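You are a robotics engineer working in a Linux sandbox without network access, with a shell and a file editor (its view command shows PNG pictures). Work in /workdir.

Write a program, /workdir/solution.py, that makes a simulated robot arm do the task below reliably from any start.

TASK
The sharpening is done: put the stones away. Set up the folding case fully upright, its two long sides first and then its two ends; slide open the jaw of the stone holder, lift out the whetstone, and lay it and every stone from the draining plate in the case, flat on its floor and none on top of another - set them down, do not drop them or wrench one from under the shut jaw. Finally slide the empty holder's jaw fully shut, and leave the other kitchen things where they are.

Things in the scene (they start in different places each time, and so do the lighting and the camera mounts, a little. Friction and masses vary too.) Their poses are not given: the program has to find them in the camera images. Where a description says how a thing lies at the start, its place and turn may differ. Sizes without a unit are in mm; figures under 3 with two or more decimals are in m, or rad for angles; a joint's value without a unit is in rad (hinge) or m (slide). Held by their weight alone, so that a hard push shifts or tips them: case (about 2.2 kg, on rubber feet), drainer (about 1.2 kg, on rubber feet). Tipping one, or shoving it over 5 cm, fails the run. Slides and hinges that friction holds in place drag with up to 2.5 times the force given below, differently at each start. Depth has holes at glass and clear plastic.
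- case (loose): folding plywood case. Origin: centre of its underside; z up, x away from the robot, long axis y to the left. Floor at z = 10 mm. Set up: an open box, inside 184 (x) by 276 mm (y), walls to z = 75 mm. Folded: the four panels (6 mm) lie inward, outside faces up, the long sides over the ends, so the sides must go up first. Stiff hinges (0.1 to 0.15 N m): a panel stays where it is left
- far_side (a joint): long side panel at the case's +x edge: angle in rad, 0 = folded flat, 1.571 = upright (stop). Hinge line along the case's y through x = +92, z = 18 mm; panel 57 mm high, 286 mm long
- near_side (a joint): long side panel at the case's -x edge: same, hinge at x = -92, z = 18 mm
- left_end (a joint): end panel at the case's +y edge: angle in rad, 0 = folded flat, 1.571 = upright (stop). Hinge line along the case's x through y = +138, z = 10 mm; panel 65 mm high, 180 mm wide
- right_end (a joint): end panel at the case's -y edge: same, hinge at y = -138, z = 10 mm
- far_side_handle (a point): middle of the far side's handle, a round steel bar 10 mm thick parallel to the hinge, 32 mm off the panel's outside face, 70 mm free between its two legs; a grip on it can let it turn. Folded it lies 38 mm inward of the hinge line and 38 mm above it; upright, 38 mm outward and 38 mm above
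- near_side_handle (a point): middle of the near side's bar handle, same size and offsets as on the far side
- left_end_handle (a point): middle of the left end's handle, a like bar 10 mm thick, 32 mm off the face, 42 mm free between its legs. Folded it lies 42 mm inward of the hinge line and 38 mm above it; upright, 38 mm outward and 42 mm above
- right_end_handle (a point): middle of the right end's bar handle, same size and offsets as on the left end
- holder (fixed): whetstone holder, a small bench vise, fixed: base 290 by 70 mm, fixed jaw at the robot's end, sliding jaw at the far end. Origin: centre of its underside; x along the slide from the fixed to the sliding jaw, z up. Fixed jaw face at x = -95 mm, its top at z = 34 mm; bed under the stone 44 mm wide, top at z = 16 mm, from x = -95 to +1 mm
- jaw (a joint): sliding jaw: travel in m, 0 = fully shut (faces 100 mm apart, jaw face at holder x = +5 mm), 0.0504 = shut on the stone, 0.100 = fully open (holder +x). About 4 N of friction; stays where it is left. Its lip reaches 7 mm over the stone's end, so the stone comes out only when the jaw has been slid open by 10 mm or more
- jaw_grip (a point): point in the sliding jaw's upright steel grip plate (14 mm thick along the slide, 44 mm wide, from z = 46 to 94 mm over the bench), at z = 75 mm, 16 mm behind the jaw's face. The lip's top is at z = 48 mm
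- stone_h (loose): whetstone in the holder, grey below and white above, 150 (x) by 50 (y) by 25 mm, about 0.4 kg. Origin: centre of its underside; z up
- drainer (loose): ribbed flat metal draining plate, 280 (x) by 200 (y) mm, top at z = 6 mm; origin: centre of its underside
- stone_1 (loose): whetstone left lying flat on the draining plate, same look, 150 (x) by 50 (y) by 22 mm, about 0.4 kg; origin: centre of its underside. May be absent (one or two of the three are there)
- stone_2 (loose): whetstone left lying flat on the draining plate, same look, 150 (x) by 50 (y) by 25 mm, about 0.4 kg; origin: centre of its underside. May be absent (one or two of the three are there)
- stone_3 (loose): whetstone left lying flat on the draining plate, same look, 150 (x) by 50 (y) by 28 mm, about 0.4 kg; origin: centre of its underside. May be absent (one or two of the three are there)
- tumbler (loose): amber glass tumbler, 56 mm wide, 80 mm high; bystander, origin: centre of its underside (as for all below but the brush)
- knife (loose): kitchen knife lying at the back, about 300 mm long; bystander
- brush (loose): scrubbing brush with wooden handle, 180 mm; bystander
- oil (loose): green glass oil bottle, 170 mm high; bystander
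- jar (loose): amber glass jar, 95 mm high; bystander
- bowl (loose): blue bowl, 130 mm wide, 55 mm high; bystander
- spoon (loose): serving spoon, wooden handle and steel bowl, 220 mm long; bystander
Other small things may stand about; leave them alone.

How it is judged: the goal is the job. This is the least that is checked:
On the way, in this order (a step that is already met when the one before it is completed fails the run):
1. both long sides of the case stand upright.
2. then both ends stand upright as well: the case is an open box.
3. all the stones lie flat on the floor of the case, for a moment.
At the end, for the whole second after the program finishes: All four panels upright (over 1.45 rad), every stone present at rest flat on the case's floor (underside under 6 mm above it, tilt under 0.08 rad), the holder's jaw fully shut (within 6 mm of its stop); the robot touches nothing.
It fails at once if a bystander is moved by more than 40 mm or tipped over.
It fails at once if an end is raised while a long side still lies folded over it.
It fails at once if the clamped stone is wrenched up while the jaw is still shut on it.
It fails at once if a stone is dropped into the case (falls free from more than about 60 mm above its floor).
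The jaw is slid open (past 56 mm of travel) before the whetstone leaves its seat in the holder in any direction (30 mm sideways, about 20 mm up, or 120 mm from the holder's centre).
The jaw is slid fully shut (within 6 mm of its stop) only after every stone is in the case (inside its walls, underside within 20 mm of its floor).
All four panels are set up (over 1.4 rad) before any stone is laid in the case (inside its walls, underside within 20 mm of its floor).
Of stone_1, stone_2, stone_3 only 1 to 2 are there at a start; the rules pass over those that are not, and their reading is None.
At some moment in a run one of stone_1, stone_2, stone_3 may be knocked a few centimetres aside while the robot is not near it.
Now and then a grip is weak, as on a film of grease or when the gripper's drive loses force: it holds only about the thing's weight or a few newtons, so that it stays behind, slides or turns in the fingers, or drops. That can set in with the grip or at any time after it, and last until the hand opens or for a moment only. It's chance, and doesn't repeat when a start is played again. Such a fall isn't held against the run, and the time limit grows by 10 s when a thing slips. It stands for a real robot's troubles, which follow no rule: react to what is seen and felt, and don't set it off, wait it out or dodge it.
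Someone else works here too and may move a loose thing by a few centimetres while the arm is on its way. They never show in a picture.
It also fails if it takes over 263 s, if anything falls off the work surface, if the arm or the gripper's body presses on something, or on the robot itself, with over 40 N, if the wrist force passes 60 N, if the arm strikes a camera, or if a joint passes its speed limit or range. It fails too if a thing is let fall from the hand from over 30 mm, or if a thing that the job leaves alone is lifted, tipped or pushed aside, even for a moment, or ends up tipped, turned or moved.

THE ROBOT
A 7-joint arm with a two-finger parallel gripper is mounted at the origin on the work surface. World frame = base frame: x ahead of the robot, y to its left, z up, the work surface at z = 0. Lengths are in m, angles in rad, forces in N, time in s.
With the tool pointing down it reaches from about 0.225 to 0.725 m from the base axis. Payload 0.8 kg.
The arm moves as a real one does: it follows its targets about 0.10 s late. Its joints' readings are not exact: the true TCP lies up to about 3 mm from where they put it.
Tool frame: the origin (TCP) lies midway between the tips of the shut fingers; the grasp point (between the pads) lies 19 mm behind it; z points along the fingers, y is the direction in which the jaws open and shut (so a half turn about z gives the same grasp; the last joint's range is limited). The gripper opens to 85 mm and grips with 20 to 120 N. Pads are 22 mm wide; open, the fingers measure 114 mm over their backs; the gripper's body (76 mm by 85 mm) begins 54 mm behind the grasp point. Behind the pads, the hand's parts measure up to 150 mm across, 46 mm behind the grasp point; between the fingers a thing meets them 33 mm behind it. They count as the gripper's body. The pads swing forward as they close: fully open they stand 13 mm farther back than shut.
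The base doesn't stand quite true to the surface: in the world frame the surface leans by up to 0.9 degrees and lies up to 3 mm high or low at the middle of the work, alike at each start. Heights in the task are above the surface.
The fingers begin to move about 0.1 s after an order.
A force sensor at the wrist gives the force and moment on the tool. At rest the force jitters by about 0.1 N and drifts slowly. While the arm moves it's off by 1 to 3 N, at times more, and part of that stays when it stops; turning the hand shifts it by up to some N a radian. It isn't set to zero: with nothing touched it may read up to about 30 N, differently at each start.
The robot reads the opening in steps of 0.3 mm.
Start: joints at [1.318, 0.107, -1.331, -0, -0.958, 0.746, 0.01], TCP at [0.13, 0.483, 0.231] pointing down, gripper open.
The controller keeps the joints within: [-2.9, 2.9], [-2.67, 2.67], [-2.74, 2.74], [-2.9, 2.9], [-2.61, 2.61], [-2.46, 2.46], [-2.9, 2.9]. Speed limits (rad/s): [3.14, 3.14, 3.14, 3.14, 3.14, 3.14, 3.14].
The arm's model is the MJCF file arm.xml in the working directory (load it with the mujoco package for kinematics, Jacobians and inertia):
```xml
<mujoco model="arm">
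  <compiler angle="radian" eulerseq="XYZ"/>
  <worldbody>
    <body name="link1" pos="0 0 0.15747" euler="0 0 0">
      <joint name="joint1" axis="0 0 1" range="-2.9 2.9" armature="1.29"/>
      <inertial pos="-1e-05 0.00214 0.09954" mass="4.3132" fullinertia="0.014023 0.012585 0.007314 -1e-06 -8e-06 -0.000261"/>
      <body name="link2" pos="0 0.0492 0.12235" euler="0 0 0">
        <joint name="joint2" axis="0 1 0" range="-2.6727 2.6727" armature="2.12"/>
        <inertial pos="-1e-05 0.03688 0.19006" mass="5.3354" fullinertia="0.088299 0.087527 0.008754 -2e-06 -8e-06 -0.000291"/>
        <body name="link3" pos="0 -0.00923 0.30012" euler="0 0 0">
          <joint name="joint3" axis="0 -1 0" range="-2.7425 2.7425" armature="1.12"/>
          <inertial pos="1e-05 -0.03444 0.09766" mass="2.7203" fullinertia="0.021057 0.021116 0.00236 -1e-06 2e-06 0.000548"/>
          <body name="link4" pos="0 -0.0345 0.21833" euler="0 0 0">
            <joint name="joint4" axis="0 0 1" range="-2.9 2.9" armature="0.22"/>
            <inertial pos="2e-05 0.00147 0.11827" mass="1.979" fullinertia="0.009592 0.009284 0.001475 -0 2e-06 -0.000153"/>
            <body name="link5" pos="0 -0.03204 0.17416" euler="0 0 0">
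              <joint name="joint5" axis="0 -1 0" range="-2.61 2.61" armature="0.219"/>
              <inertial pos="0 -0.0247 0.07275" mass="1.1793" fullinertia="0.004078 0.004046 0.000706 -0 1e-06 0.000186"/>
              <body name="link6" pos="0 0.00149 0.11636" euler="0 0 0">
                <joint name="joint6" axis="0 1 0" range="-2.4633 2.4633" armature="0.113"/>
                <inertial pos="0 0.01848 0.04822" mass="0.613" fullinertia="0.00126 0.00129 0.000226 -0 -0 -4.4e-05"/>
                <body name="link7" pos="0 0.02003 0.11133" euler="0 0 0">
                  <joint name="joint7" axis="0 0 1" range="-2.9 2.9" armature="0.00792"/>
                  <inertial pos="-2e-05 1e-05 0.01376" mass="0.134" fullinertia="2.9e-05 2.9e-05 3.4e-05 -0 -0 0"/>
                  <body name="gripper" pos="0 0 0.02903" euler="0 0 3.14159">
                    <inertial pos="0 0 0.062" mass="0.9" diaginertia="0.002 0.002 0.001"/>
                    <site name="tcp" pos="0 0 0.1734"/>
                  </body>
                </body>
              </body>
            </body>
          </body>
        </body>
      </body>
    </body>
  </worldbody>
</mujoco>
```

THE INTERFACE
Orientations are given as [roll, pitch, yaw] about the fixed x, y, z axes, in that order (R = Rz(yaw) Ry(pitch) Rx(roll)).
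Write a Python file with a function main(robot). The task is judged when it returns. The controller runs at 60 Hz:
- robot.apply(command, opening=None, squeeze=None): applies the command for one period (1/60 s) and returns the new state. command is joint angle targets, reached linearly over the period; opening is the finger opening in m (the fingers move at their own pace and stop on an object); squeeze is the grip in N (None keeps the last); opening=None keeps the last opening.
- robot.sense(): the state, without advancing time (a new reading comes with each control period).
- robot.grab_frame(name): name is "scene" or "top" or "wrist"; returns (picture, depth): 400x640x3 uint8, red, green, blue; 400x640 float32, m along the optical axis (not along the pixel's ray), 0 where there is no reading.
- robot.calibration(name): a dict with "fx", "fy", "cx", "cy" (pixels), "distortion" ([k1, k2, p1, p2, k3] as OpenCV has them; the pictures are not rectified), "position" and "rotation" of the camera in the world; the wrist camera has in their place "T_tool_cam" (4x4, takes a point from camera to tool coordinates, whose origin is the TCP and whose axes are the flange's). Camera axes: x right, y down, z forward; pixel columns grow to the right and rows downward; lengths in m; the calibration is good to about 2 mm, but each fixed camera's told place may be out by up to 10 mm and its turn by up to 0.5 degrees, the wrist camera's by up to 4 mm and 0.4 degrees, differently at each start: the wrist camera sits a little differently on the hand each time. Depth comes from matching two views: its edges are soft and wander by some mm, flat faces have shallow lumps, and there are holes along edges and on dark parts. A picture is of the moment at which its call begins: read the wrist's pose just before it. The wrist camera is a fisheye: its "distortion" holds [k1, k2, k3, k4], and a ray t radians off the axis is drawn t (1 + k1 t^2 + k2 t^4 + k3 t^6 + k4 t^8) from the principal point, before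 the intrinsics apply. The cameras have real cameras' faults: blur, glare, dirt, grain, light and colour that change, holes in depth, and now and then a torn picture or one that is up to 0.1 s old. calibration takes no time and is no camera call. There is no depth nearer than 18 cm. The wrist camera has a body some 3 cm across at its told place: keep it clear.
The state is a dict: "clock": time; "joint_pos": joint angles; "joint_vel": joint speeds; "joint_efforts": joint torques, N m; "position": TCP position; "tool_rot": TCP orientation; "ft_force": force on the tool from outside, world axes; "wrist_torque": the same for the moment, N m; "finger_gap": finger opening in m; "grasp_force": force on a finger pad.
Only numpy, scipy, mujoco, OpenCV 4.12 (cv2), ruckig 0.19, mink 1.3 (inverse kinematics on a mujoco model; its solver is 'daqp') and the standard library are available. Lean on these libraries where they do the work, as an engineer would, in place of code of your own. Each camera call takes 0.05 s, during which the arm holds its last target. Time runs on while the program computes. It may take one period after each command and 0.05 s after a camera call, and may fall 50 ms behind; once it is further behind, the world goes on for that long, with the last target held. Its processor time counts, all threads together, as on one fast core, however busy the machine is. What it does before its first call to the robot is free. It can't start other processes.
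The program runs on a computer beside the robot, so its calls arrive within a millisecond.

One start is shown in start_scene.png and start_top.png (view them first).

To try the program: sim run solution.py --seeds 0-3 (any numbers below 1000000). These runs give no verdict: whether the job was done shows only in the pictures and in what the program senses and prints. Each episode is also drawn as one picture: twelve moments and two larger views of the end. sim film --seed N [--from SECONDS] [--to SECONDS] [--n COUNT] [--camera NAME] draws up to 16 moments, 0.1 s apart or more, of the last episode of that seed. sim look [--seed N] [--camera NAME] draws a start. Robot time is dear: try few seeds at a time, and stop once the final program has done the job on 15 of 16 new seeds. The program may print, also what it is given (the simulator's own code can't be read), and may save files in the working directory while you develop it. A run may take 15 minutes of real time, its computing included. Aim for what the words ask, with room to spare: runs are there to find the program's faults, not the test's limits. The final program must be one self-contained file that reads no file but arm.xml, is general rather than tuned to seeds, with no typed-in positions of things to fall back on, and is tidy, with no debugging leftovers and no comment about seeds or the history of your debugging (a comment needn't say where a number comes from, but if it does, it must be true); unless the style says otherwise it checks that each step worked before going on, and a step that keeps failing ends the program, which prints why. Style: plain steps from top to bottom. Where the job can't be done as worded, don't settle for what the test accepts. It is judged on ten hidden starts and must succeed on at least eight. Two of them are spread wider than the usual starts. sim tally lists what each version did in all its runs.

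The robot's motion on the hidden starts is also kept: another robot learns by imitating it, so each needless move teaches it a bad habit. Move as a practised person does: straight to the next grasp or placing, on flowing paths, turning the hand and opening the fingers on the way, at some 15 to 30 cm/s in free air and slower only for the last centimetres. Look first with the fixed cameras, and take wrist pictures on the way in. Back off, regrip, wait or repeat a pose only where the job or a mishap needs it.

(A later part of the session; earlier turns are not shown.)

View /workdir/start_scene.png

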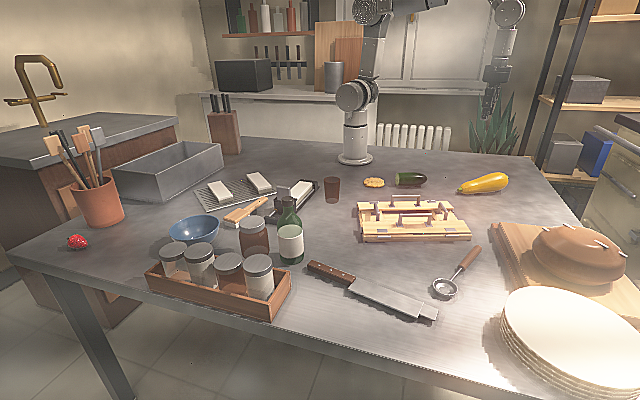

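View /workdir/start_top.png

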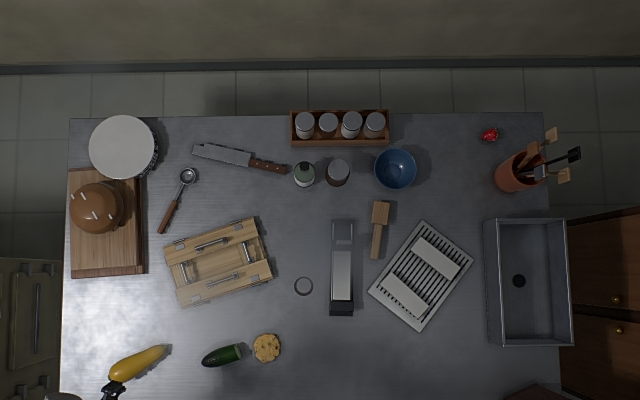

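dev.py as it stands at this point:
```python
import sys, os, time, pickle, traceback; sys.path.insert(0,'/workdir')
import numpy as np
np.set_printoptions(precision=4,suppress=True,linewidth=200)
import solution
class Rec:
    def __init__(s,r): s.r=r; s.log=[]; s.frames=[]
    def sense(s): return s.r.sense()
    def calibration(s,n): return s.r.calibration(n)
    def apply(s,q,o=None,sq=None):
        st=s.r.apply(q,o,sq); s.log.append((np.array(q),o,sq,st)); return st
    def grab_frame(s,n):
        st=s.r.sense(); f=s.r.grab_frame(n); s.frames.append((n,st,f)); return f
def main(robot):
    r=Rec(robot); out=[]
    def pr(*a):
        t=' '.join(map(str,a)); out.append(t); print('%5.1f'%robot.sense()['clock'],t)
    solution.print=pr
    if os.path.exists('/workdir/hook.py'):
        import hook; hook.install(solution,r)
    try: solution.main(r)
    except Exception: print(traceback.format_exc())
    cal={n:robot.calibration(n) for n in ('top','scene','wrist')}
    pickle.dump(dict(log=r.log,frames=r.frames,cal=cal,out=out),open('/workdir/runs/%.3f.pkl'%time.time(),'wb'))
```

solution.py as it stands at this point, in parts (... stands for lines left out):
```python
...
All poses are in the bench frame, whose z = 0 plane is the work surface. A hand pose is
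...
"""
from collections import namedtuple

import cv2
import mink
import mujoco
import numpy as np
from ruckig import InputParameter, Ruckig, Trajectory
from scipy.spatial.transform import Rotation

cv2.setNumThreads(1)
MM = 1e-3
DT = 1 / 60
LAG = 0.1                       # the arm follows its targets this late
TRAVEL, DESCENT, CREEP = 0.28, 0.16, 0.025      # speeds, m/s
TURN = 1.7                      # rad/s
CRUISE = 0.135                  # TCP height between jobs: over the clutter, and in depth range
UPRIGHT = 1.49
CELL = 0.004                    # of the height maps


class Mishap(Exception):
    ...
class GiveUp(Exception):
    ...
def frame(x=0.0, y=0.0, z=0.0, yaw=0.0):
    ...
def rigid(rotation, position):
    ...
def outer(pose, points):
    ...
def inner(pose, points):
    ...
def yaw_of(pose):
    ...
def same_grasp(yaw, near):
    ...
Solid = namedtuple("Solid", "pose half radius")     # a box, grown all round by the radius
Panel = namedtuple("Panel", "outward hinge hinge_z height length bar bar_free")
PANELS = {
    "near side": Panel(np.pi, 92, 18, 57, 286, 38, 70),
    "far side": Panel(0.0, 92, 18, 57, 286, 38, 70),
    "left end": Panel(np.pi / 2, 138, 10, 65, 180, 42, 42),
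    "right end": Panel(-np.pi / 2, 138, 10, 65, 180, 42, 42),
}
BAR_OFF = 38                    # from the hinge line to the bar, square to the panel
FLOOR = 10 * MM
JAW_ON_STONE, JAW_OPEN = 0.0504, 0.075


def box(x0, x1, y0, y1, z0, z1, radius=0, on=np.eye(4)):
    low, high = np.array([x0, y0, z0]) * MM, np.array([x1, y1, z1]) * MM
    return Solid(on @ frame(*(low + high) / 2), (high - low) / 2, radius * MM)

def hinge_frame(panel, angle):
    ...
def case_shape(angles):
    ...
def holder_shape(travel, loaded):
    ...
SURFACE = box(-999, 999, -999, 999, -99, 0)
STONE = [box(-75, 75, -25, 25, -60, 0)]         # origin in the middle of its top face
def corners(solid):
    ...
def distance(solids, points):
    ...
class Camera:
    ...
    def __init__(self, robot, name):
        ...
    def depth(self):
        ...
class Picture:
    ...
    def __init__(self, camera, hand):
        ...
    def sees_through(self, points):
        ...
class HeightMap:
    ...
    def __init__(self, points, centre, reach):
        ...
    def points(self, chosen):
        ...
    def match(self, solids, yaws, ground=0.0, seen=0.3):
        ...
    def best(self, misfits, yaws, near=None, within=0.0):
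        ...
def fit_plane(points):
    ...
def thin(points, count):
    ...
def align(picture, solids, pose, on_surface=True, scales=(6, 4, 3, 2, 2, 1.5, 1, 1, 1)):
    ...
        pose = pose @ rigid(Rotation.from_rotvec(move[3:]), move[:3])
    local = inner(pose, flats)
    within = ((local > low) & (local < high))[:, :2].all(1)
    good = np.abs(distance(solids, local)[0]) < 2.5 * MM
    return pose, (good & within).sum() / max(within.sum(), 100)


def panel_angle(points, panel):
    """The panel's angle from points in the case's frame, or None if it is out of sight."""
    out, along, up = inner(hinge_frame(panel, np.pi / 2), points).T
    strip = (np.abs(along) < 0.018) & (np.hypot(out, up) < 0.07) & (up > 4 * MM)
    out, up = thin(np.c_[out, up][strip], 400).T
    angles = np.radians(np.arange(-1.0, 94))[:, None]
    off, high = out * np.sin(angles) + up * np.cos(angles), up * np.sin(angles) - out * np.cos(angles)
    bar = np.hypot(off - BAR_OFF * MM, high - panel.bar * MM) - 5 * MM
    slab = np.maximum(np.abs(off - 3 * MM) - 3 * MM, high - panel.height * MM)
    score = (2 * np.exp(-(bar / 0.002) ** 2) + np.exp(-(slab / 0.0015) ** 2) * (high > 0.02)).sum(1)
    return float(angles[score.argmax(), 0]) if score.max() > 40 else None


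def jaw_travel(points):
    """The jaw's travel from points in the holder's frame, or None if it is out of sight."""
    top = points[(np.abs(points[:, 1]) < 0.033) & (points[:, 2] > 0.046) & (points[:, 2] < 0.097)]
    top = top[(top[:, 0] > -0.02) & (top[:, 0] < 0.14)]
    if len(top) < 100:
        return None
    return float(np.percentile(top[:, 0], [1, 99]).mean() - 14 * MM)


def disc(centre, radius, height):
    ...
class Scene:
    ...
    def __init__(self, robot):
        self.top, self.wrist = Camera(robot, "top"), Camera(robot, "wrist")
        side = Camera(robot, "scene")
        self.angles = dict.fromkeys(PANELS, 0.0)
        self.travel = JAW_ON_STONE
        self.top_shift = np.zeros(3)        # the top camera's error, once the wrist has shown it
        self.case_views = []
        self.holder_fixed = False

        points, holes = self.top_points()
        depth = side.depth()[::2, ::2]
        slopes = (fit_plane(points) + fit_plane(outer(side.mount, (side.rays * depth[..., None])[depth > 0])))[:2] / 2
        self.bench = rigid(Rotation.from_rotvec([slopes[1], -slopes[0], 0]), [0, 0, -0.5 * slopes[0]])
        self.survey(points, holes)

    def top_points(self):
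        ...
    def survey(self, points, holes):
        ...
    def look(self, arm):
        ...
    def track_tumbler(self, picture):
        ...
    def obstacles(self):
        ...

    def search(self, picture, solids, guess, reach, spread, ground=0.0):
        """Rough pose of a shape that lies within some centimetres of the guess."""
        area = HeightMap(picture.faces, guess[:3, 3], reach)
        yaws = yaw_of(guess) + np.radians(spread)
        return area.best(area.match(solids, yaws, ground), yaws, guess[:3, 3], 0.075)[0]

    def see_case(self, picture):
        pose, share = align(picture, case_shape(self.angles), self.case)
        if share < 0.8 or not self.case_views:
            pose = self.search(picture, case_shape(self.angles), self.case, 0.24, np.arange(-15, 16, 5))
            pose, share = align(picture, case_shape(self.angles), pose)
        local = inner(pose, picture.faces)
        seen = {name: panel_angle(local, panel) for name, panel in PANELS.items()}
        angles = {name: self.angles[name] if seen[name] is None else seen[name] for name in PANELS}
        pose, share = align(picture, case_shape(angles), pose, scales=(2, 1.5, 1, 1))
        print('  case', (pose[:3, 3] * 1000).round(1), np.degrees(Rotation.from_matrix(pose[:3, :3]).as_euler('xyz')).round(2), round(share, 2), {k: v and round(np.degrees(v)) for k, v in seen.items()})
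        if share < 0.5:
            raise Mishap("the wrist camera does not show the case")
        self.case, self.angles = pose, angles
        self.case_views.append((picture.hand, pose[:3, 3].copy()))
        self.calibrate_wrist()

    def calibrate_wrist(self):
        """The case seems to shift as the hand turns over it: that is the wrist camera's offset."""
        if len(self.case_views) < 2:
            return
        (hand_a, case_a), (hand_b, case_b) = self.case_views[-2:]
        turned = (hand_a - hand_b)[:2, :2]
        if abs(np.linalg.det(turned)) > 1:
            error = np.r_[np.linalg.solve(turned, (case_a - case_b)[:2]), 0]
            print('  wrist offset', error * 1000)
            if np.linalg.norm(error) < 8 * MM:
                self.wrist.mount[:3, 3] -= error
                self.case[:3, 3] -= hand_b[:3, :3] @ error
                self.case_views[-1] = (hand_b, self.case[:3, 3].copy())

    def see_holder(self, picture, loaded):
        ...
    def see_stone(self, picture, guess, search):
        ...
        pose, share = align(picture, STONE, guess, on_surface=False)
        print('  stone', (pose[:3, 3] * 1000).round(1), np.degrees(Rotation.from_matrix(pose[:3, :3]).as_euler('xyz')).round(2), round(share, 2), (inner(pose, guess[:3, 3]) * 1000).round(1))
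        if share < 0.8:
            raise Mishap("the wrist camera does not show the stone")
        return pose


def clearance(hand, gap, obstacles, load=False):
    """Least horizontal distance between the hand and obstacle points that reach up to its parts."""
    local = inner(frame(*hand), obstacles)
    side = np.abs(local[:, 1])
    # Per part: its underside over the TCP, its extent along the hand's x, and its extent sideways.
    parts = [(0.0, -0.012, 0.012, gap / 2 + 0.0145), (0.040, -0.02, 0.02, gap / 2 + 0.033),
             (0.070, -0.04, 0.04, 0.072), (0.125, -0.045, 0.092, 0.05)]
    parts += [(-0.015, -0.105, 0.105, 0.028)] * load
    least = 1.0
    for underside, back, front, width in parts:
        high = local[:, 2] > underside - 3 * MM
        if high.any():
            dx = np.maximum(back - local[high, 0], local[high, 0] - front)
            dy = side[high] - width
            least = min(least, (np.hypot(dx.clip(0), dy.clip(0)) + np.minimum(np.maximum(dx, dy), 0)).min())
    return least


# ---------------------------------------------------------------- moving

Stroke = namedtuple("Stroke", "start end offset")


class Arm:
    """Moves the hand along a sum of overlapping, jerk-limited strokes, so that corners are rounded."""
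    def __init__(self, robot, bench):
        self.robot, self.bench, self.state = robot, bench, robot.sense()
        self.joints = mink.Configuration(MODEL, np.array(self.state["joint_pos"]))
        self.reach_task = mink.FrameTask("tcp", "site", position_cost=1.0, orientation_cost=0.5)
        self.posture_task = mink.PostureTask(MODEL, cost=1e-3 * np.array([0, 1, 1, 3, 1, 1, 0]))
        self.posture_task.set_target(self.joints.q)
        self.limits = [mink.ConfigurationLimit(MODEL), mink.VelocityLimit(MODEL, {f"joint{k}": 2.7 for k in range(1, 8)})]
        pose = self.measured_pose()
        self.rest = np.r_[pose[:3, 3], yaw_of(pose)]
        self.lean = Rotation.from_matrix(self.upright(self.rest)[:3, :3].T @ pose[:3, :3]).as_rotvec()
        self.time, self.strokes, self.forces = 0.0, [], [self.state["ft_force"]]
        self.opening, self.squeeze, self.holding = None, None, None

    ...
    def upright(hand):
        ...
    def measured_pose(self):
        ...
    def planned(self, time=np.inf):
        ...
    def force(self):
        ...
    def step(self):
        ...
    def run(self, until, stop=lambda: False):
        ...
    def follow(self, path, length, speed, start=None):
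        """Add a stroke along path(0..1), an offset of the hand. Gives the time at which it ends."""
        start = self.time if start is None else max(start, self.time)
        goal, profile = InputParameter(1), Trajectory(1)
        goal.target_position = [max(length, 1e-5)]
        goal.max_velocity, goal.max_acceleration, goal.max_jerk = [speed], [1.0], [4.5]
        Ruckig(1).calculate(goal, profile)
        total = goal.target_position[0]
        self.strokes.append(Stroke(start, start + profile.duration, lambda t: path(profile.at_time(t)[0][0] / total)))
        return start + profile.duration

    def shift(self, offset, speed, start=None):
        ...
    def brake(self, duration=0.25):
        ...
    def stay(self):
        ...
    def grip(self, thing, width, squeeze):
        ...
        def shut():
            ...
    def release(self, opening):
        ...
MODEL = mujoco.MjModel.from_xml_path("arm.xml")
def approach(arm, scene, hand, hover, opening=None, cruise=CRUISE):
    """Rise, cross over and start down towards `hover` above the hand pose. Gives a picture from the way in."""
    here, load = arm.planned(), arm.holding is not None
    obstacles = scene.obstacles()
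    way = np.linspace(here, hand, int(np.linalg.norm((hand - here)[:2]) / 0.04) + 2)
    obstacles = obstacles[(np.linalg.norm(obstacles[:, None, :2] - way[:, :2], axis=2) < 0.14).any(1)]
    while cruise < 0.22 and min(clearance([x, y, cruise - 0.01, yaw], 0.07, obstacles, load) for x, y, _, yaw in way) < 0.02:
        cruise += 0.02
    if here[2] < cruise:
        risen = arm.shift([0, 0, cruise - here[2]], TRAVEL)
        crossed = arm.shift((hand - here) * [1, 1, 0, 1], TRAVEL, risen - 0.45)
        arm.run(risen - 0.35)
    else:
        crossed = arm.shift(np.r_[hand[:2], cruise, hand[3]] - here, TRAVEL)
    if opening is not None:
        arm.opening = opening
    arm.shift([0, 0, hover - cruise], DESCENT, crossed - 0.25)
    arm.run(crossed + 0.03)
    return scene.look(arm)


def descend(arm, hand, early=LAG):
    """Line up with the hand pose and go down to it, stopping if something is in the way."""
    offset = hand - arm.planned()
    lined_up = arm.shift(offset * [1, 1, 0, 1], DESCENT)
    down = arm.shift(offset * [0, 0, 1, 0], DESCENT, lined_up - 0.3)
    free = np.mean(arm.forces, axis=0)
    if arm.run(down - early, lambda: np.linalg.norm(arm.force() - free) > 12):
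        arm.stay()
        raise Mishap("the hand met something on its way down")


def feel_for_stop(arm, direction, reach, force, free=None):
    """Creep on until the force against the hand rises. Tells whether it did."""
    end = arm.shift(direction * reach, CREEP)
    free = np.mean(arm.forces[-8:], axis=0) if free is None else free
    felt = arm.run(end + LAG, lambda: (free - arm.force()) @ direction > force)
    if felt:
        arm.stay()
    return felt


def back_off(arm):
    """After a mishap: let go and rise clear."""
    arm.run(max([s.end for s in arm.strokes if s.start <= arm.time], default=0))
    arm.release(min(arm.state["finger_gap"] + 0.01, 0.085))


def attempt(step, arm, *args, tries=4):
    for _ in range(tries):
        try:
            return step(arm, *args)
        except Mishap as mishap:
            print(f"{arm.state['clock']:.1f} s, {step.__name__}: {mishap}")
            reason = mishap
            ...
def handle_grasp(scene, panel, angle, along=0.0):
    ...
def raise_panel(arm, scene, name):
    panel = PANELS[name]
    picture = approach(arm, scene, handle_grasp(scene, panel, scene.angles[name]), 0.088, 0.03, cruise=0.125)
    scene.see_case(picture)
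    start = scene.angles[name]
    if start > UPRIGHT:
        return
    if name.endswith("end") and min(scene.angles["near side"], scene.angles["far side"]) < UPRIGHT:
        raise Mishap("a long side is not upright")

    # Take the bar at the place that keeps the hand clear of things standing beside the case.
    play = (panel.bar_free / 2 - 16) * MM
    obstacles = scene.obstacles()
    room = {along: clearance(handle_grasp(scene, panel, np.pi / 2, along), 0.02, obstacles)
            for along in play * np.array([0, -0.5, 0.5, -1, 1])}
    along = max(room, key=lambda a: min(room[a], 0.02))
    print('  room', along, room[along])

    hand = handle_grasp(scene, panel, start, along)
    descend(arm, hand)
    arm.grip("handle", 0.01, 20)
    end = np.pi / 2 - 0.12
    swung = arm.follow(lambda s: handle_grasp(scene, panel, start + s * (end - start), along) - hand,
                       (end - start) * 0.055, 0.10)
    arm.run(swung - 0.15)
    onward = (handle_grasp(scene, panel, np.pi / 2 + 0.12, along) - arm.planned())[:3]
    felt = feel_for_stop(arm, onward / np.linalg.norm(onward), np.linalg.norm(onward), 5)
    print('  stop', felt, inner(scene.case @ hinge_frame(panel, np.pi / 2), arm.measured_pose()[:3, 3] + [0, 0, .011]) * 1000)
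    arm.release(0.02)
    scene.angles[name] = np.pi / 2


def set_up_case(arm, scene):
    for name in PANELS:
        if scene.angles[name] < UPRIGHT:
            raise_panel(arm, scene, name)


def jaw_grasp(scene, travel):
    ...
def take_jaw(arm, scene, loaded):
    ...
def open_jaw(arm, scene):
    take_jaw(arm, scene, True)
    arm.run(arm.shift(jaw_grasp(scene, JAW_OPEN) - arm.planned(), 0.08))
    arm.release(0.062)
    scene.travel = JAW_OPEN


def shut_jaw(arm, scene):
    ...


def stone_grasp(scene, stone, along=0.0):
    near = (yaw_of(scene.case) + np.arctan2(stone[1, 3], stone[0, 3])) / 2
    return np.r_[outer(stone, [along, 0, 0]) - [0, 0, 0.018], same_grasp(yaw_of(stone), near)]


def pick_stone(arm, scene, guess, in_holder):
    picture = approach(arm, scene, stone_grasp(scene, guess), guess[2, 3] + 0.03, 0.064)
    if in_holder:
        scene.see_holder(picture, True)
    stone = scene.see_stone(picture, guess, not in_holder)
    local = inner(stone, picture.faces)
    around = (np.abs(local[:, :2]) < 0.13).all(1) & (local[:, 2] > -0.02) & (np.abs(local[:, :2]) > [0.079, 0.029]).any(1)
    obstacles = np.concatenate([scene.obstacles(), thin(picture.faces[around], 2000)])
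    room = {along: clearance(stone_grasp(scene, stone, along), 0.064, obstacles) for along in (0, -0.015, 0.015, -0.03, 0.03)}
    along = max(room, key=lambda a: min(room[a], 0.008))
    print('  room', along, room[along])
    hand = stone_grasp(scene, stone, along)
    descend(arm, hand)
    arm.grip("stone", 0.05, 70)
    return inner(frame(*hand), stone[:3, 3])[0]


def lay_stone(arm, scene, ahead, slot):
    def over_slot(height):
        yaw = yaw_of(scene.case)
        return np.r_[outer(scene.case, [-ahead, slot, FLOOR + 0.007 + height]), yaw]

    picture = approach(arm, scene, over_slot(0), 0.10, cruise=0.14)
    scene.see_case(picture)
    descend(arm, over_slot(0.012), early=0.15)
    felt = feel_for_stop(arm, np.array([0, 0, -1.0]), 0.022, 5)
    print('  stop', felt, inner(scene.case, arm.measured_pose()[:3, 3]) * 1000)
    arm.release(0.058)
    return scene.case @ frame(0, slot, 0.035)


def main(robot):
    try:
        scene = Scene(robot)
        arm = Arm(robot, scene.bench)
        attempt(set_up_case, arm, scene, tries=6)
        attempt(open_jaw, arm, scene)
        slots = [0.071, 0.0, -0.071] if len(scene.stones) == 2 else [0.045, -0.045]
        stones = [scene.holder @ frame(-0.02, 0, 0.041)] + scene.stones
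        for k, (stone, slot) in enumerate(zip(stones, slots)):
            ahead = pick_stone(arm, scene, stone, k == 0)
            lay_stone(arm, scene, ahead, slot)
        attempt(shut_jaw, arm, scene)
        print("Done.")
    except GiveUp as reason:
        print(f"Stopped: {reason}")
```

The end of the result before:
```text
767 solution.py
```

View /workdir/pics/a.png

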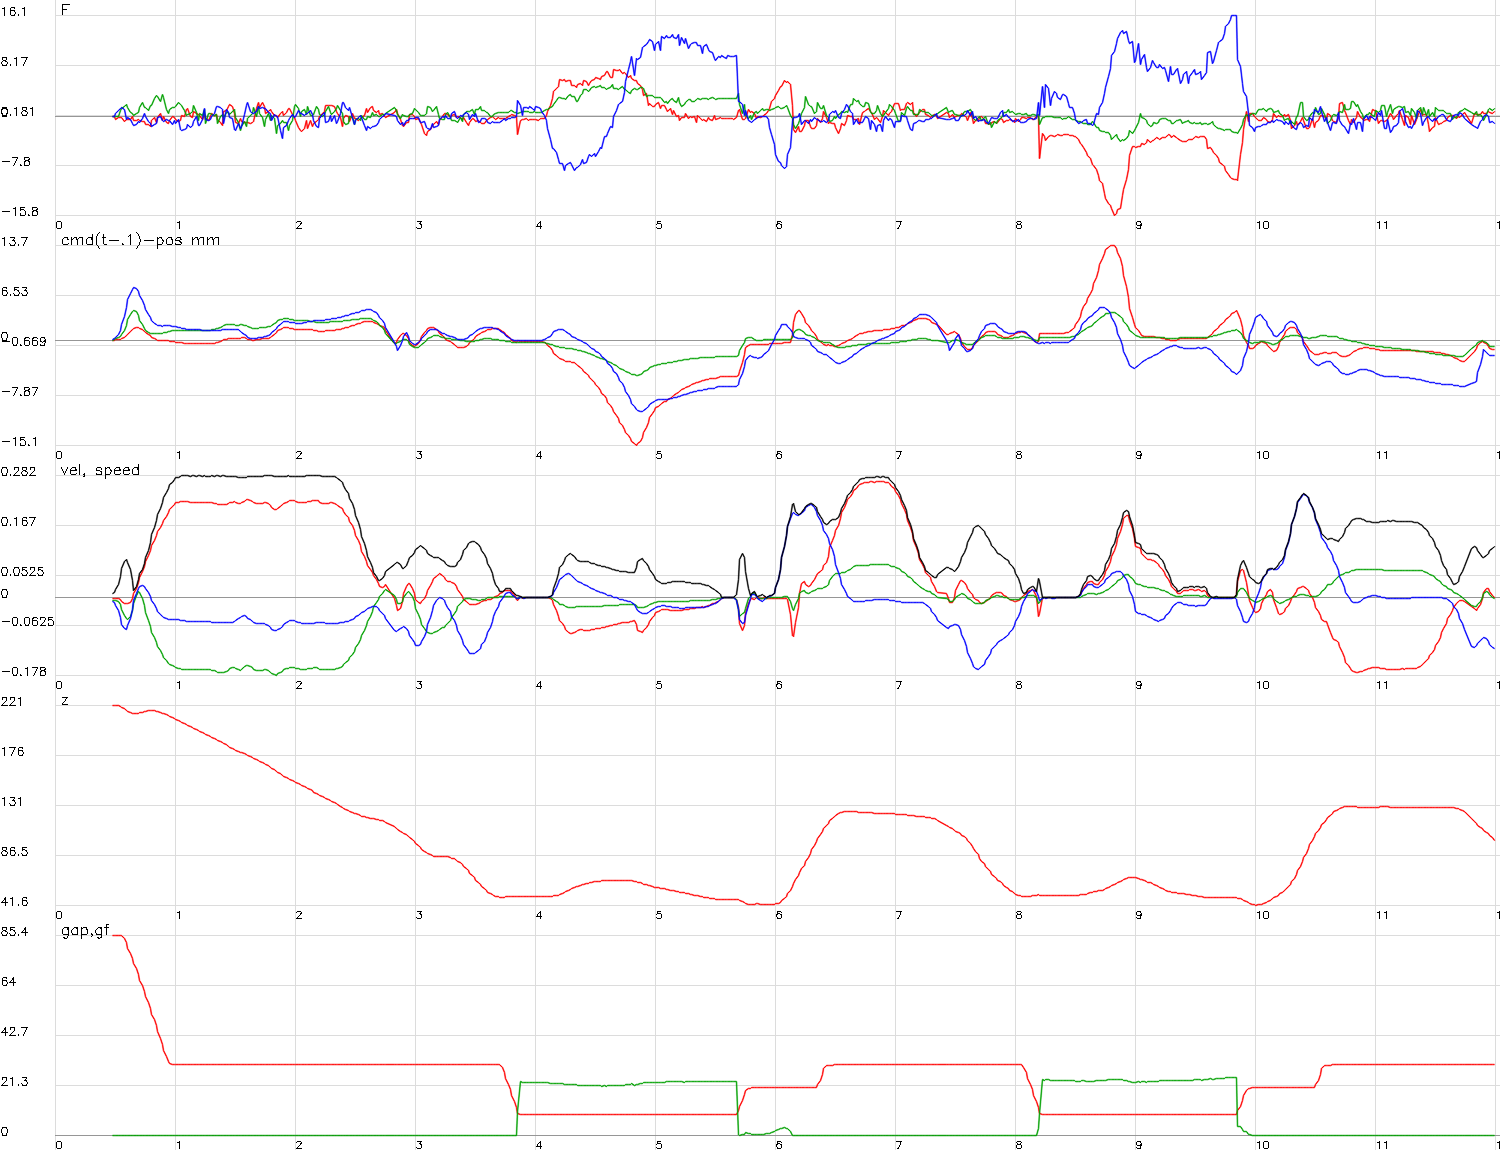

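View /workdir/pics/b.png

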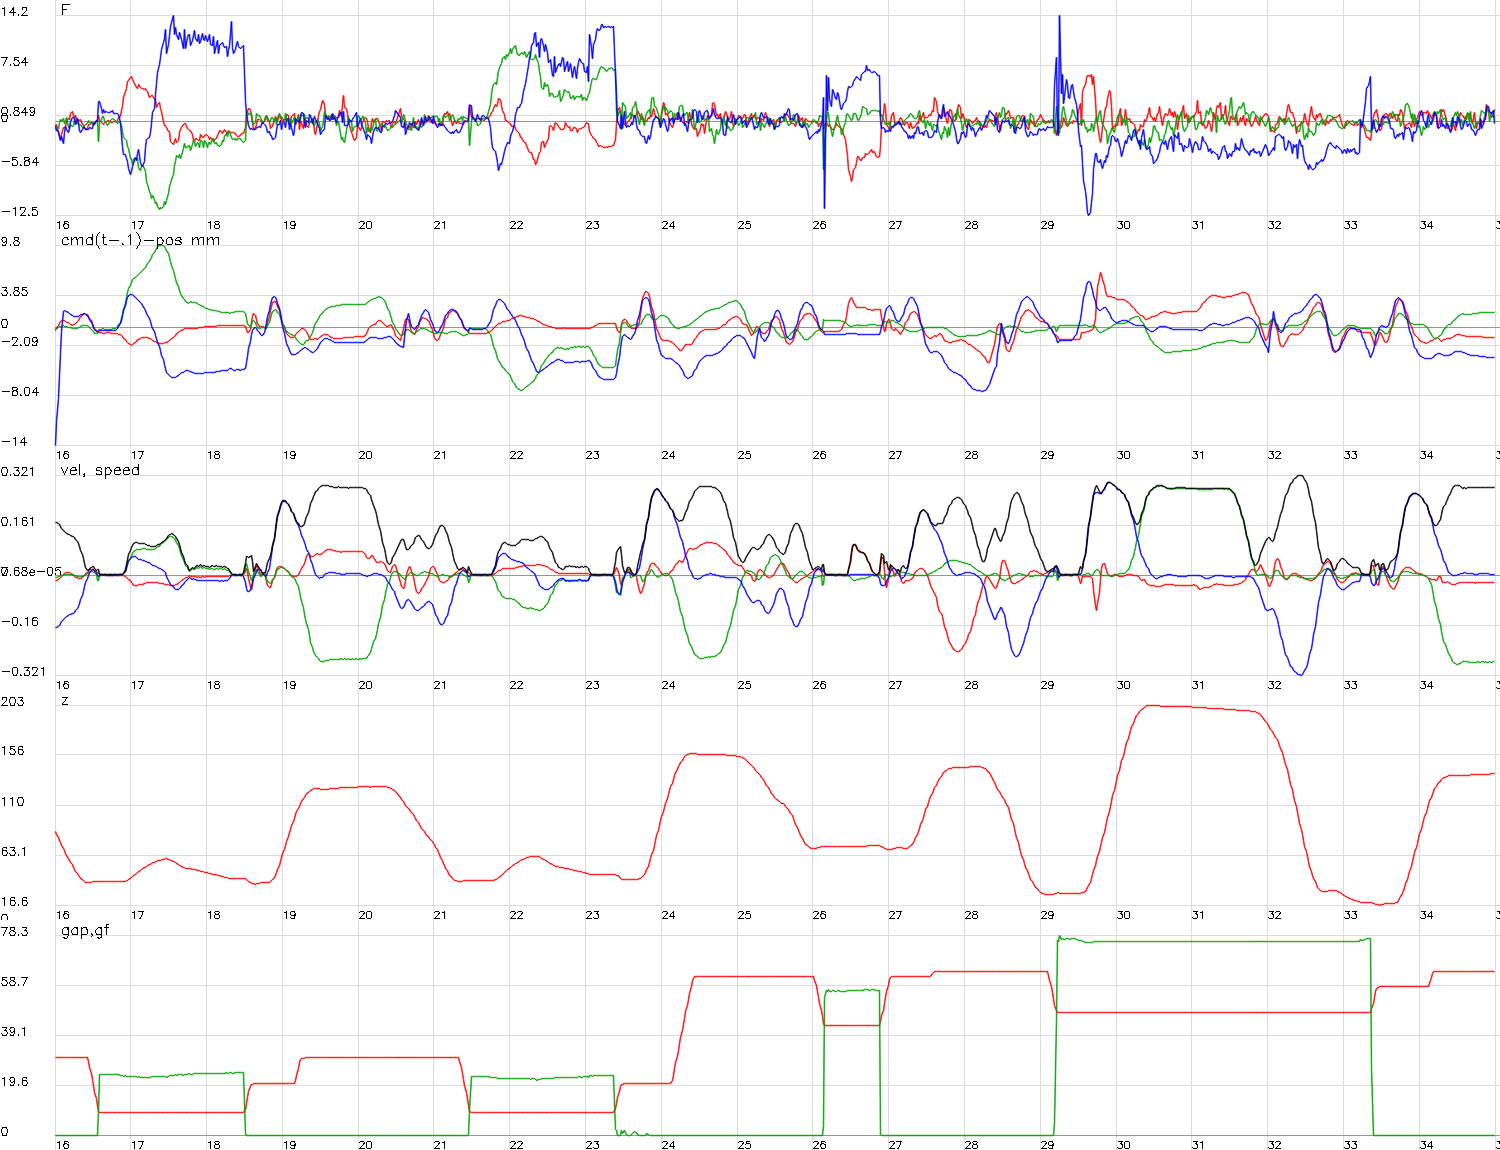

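```bash
cd /workdir; python - <<'E'
import re
s=open('solution.py').read()
def rep(a,b):
    global s
    assert s.count(a)==1,(s.count(a),a); s=s.replace(a,b)
def between(a,b,new):
    global s
    i=s.index(a); j=s.index(b,i); s=s[:i]+new+s[j:]
rep("import InputParameter, Ruckig, Trajectory","import InputParameter, Ruckig, Synchronization, Trajectory")
between("def panel_angle","def jaw_travel",'''def panel_angle(points, panel, expected, lowest):
    """The panel's angle from points in the case's frame; the expected one if it is out of sight."""
    out, along, up = inner(hinge_frame(panel, np.pi / 2), points).T
    radius = np.hypot(out, up)
    sector = (np.abs(along) < (panel.length / 2 - 14) * MM) & (radius > 0.02) & (radius < 0.068) & (up > 4 * MM)
    out, along, up = thin(np.c_[out, along, up][sector], 500).T
    angles = np.arange(lowest, np.pi / 2 + 0.05, 0.015)[:, None]
    off, high = out * np.sin(angles) + up * np.cos(angles), up * np.sin(angles) - out * np.cos(angles)
    bar = np.hypot(off - BAR_OFF * MM, high - panel.bar * MM) - 5 * MM + (np.abs(along) > panel.bar_free / 2 * MM)
    slab = np.maximum(np.abs(off - 3 * MM) - 3 * MM, high - panel.height * MM)
    score = np.exp(-(np.minimum(bar, slab) / 0.0015) ** 2).sum(1)
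    score *= 1 + 0.3 * (np.abs(angles[:, 0] - expected) < 0.15)
    return float(angles[score.argmax(), 0]) if score.max() > 80 else expected


''')
between("    def see_case","    def calibrate_wrist",'''    def see_case(self, picture):
        contents = [box(-75, 75, -25, 25, -22, 0, on=stone) for stone in self.laid]
        shape = case_shape(self.angles) + contents
        pose, share = align(picture, shape, self.case)
        if share < 0.9 or not self.case_views:
            rough = self.search(picture, shape, self.case, 0.24, np.arange(-15, 16, 5))
            pose, share = max((pose, share), align(picture, shape, rough), key=lambda fit: fit[1])
        local = inner(pose, picture.faces)
        lowest = 1.0 if self.laid else 0.0
        angles = {name: panel_angle(local, panel, self.angles[name], lowest) for name, panel in PANELS.items()}
        pose, share = align(picture, case_shape(angles) + contents, pose, scales=(2, 1.5, 1, 1))
        print('  case', (pose[:3, 3] * 1000).round(1), np.degrees(Rotation.from_matrix(pose[:3, :3]).as_euler('xyz')).round(2), round(share, 2), np.degrees(list(angles.values())).round(1))
        if share < 0.7:
            raise Mishap("the wrist camera does not show the case")
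        self.case, self.angles = pose, angles
        self.case_views.append((picture.hand, pose[:3, 3].copy()))
        self.calibrate_wrist()

''')
rep("        self.case_views = []\n","        self.case_views = []\n        self.laid = []\n")
between("def clearance","# ---------------------------------------------------------------- moving",'''def clearance(hand, gap, obstacles, ahead=None):
    """Least horizontal distance between the hand and the obstacle points that reach up to its parts."""
    local = inner(frame(*hand), obstacles)
    fingers, links = gap / 2 + 0.0145, gap / 2 + 0.033
    parts = [(0.0, (0, 0), (0.012, fingers)),           # height of the underside, centre, half size
             (0.040, (0, 0), (0.018, links)),
             (0.070, (0, 0), (0.04, 0.072)),
             (0.127, (0.073, -0.022), (0.018, 0.018))]  # the camera
    if ahead is not None:
        parts.append((-0.012, (ahead, 0), (0.077, 0.027)))      # a stone in the hand
    least = 1.0
    for underside, centre, half in parts:
        over = np.abs(local[local[:, 2] > underside - 3 * MM, :2] - centre) - half
        if len(over):
            least = min(least, (np.linalg.norm(over.clip(0), axis=1) + over.max(1).clip(max=0)).min())
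    return least


''')
between("    def brake","MODEL =",'''    def redirect(self, hand, speed):
        """Swing from the present motion into a move to the hand pose. Gives the time at which it ends."""
        here, soon, later = (self.planned(self.time + k * 1e-3) for k in range(3))
        goal, profile = InputParameter(4), Trajectory(4)
        goal.current_velocity = (soon - here) / 1e-3
        goal.current_acceleration = (later - 2 * soon + here) / 1e-6
        goal.target_position = hand - here
        scale = np.array([1, 1, 1, TURN / TRAVEL])
        goal.max_velocity, goal.max_acceleration, goal.max_jerk = speed * scale, ACCELERATION * scale, JERK * scale
        goal.synchronization = Synchronization.No
        Ruckig(4).calculate(goal, profile)
        self.rest = here
        self.strokes = [Stroke(self.time, self.time + profile.duration, lambda t: np.array(profile.at_time(t)[0]))]
        return self.time + profile.duration

    def brake(self, duration=0.25):
        here = self.planned(self.time)
        speed = (self.planned(self.time + DT) - here) / DT
        self.rest = here
        self.strokes = [Stroke(self.time, self.time + duration, lambda t: speed * (t - t * t / (2 * duration)))]

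    def stay(self, duration=0.12):
        """Stop and take the target back to where the hand is, so that it does not spring on when freed."""
        self.rest = self.planned(self.time)
        back = np.r_[0.85 * (self.measured_pose()[:3, 3] - self.rest[:3]), 0]
        self.strokes = [Stroke(self.time, self.time + duration, lambda t: back * t / duration)]
        self.run(self.time + duration)

    def grip(self, thing, width, squeeze, opening=0.0, firm=15):
        self.opening, self.squeeze = opening, squeeze
        held = self.run(self.time + 0.8, lambda: self.state["grasp_force"] > firm and self.state["finger_gap"] < width + 2 * MM)
        print('  grip', thing, self.state['finger_gap'], self.state['grasp_force'], held)
        if not held or self.state["finger_gap"] < width - 6 * MM:
            raise Mishap(f"the fingers have no hold on the {thing}")
        self.holding = (thing, width - 6 * MM)

    def release(self, opening):
        loose = min(self.state["finger_gap"] + 4 * MM, opening - MM)
        self.opening, self.holding, self.ahead = opening, None, None
        self.run(self.time + 0.6, lambda: self.state["finger_gap"] > loose)


''')
rep("[speed], [1.0], [4.5]","[speed], [ACCELERATION], [JERK]")
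rep("TURN = 1.7 ","ACCELERATION, JERK = 1.0, 4.5\nTURN = 1.7 ")
rep("self.opening, self.squeeze, self.holding = None, None, None","self.opening, self.squeeze, self.holding, self.ahead = None, None, None, None")
rep("here, load = arm.planned(), arm.holding is not None","here = arm.planned()")
rep("obstacles, load) for x","obstacles, arm.ahead) for x")
between("def descend","def back_off",'''def descend(arm, hand, early=LAG):
    """Line up with the hand pose and go down to it, stopping if something is in the way."""
    hover = arm.planned()
    aside = np.linalg.norm((hand - hover) * [1, 1, 0, 0.08])
    if aside > 6 * MM:
        arm.run(arm.redirect(np.r_[hand[:2], hover[2], hand[3]], DESCENT) - 0.3)
    down = arm.redirect(hand, DESCENT)
    free = np.mean(arm.forces, axis=0)
    if arm.run(down - early, lambda: np.linalg.norm(arm.force() - free) > 10):
        arm.stay()
        raise Mishap("the hand met something on its way down")


def feel_for_stop(arm, direction, reach, force, ready=lambda: True):
    """Creep on until the force against the hand rises. Tells whether it did."""
    end = arm.shift(direction * reach, CREEP)
    lowest = np.inf

    def stopped():
        nonlocal lowest
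        lowest = min(lowest, -np.mean(arm.forces[-10:], axis=0) @ direction)
        return ready() and -arm.force() @ direction > lowest + force

    felt = arm.run(end + LAG, stopped)
    arm.stay()
    return felt


''')
between("    arm.grip(\"handle\"","def set_up_case",'''    arm.grip("handle", 0.01, 20, opening=LIGHT[name], firm=1)
    end = np.pi / 2 - 0.04
    swung = arm.follow(lambda s: handle_grasp(scene, panel, start + s * (end - start), along) - hand,
                       (end - start) * 0.055, 0.09)
    arm.run(swung - 0.2)
    upright = handle_grasp(scene, panel, np.pi / 2, along)[:3]
    onward = handle_grasp(scene, panel, np.pi / 2 + 0.05, along)[:3] - upright
    onward /= np.linalg.norm(onward)
    felt = feel_for_stop(arm, onward, 0.02, 4, lambda: (arm.measured_pose()[:3, 3] - upright) @ onward > -5 * MM)
    print('  stop', felt, inner(scene.case @ hinge_frame(panel, np.pi / 2), arm.measured_pose()[:3, 3] + [0, 0, .011]) * 1000)
    arm.release(0.021)
    scene.angles[name] = np.pi / 2


''')
rep("FLOOR = 10 * MM","FLOOR = 10 * MM\nLIGHT = dict(zip(PANELS, (0.0096, 0.0092, 0.0098, 0.0094)))")
rep("""    arm.run(arm.shift(jaw_grasp(scene, JAW_OPEN) - arm.planned(), 0.08))
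""","""    arm.run(arm.shift(jaw_grasp(scene, JAW_OPEN) - arm.planned(), 0.08))
""")
rep("""    return inner(frame(*hand), stone[:3, 3])[0]""","""    arm.ahead = inner(frame(*hand), stone[:3, 3])[0]
    if in_holder:
        arm.shift(scene.holder[:3, 0] * 5 * MM, TRAVEL)
        arm.ahead += 0""")
rep("def lay_stone(arm, scene, ahead, slot):","def lay_stone(arm, scene, slot):")
rep("[-ahead, slot","[-arm.ahead, slot")
rep("    return scene.case @ frame(0, slot, 0.035)","    scene.laid.append(frame(0, slot, 0.035))")
rep("ahead = pick_stone","pick_stone"); rep("lay_stone(arm, scene, ahead, slot)","lay_stone(arm, scene, slot)")
rep("            pick_stone(arm, scene, stone, k == 0)","            attempt(pick_stone, arm, scene, stone, k == 0)")
rep("0.022, 5)","0.022, 4.5)")
open('solution.py','w').write(s)
E
sim run dev.py --seeds 5; python plt.py -1 2 20 a; python plt.py -1 20 38 b
```

View /workdir/pics/a.png

```text
seed 5: ran (43.99 s, 0.41 s of it while the program computed)
  peaks (forces smoothed over 0.04 s; joint_speed as a share of its limit): {'wrist_N': 18.65, 'joint_speed': 0.61}; upsets: ['stone_1 knocked at 21.4 s']
  printed:
      0.4 survey 0.005681338 0.004976829
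      0.5 stone [ 0.544 -0.356] 0.0039241267
      0.5 stone [ 0.568 -0.18 ] 0.011548471
      0.5 tumbler [-0.1595 -0.1542  0.    ] [-0.1219  0.0927  0.    ] 0.7794118
      2.6   case [532.  246.3  -0.9] [ 0.24 -0.29 11.36] 0.99 [ 6.9  6.9  0.  12. ]
      2.6   room 0.0 0.11421796281037846
      3.4   grip handle 0.009765 2.1630680188536644 True
      4.9   stop True [39.5262 -0.3387 37.3198]
      6.7   case [532.7 246.4  -1.4] [ 0.22 -0.18 11.26] 0.99 [90.2  7.7  0.9  0.9]
      6.7   room 0.0 0.1948441680482826
      7.4   grip handle 0.010044 1.1217878758907318 True
      8.9   stop True [36.2393 -0.0201 36.836 ]
     10.9   tumbler shift [0.003 0.    0.   ] 0
     10.9   case [534.4 242.   -1.2] [-0.02 -0.04 11.17] 1.0 [90.2 91.1  0.9  0.9]
     10.9   wrist offset [2.7298 1.9773 0.    ]
     10.9   room 0.0 0.11660246907535077
     11.7   grip handle 0.011718000000000001 1.5288612619042397 True
     13.2   stop True [37.2787  0.5329 40.5414]
     15.3   case [531.  243.6  -1.6] [ 0.05 -0.09 11.09] 1.0 [89.4 91.1 90.   0.9]
     15.3   room 0.0 0.09423100429377594
     16.2   grip handle 0.009765 4.771148264408112 True
     17.7   stop True [38.6939  1.0556 42.9295]
     19.4   holder [507.7 -48.5  -2.1] [ -0.03   0.02 -11.18] 1.0 0.05267455554114851
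     20.2   grip jaw's plate 0.042966000000000004 55.93660533428192 True
     22.3   holder [505.1 -47.9  -2.3] [  0.08  -0.09 -10.88] 0.99 0.06787303296219481
     22.3   stone [488.8 -45.3  38.6] [ -0.36  -0.14 -10.78] 1.0 [-0.8  0.5  0.3]
     22.3   room 0 0.025409458599607717
     23.2   grip stone 0.048825 50.727299451828 True
     25.5   case [531.  243.4  -1.3] [-0.02 -0.   11.15] 1.0 [89.4 91.1 90.2 90.2]
     26.9   stop True [ 0.3936 45.2047 18.064 ]
     30.5   stone [ 615.5 -369.7   25.6] [ 0.22 -0.18 45.54] 1.0 [-1.8 -2.1  5.4]
     30.5   room 0.03 -0.004355680284055847
     32.0   grip stone 0.048825 50.73326289653778 True
     35.1   case [531.4 243.5  -1.4] [ 0.01  0.02 11.15] 1.0 [89.4 90.  90.  90. ]
     36.6   stop True [ 30.2587 -45.1311  15.1457]
     38.9   holder [506.5 -48.9  -2.1] [  0.09   0.   -11.  ] 1.0 0.06991738213992062
     39.7   grip jaw's plate 0.042966000000000004 55.537124276161194 True
     41.4   stop True [25.4326 -1.0911 67.0584]
     42.6   holder [507.8 -48.6  -2.2] [  0.13  -0.01 -10.92] 1.0 0.0014376394621906739
     42.6 Done.
seed 5 drawn, picture: /workdir/pics/film_23_5.png
1 run
```

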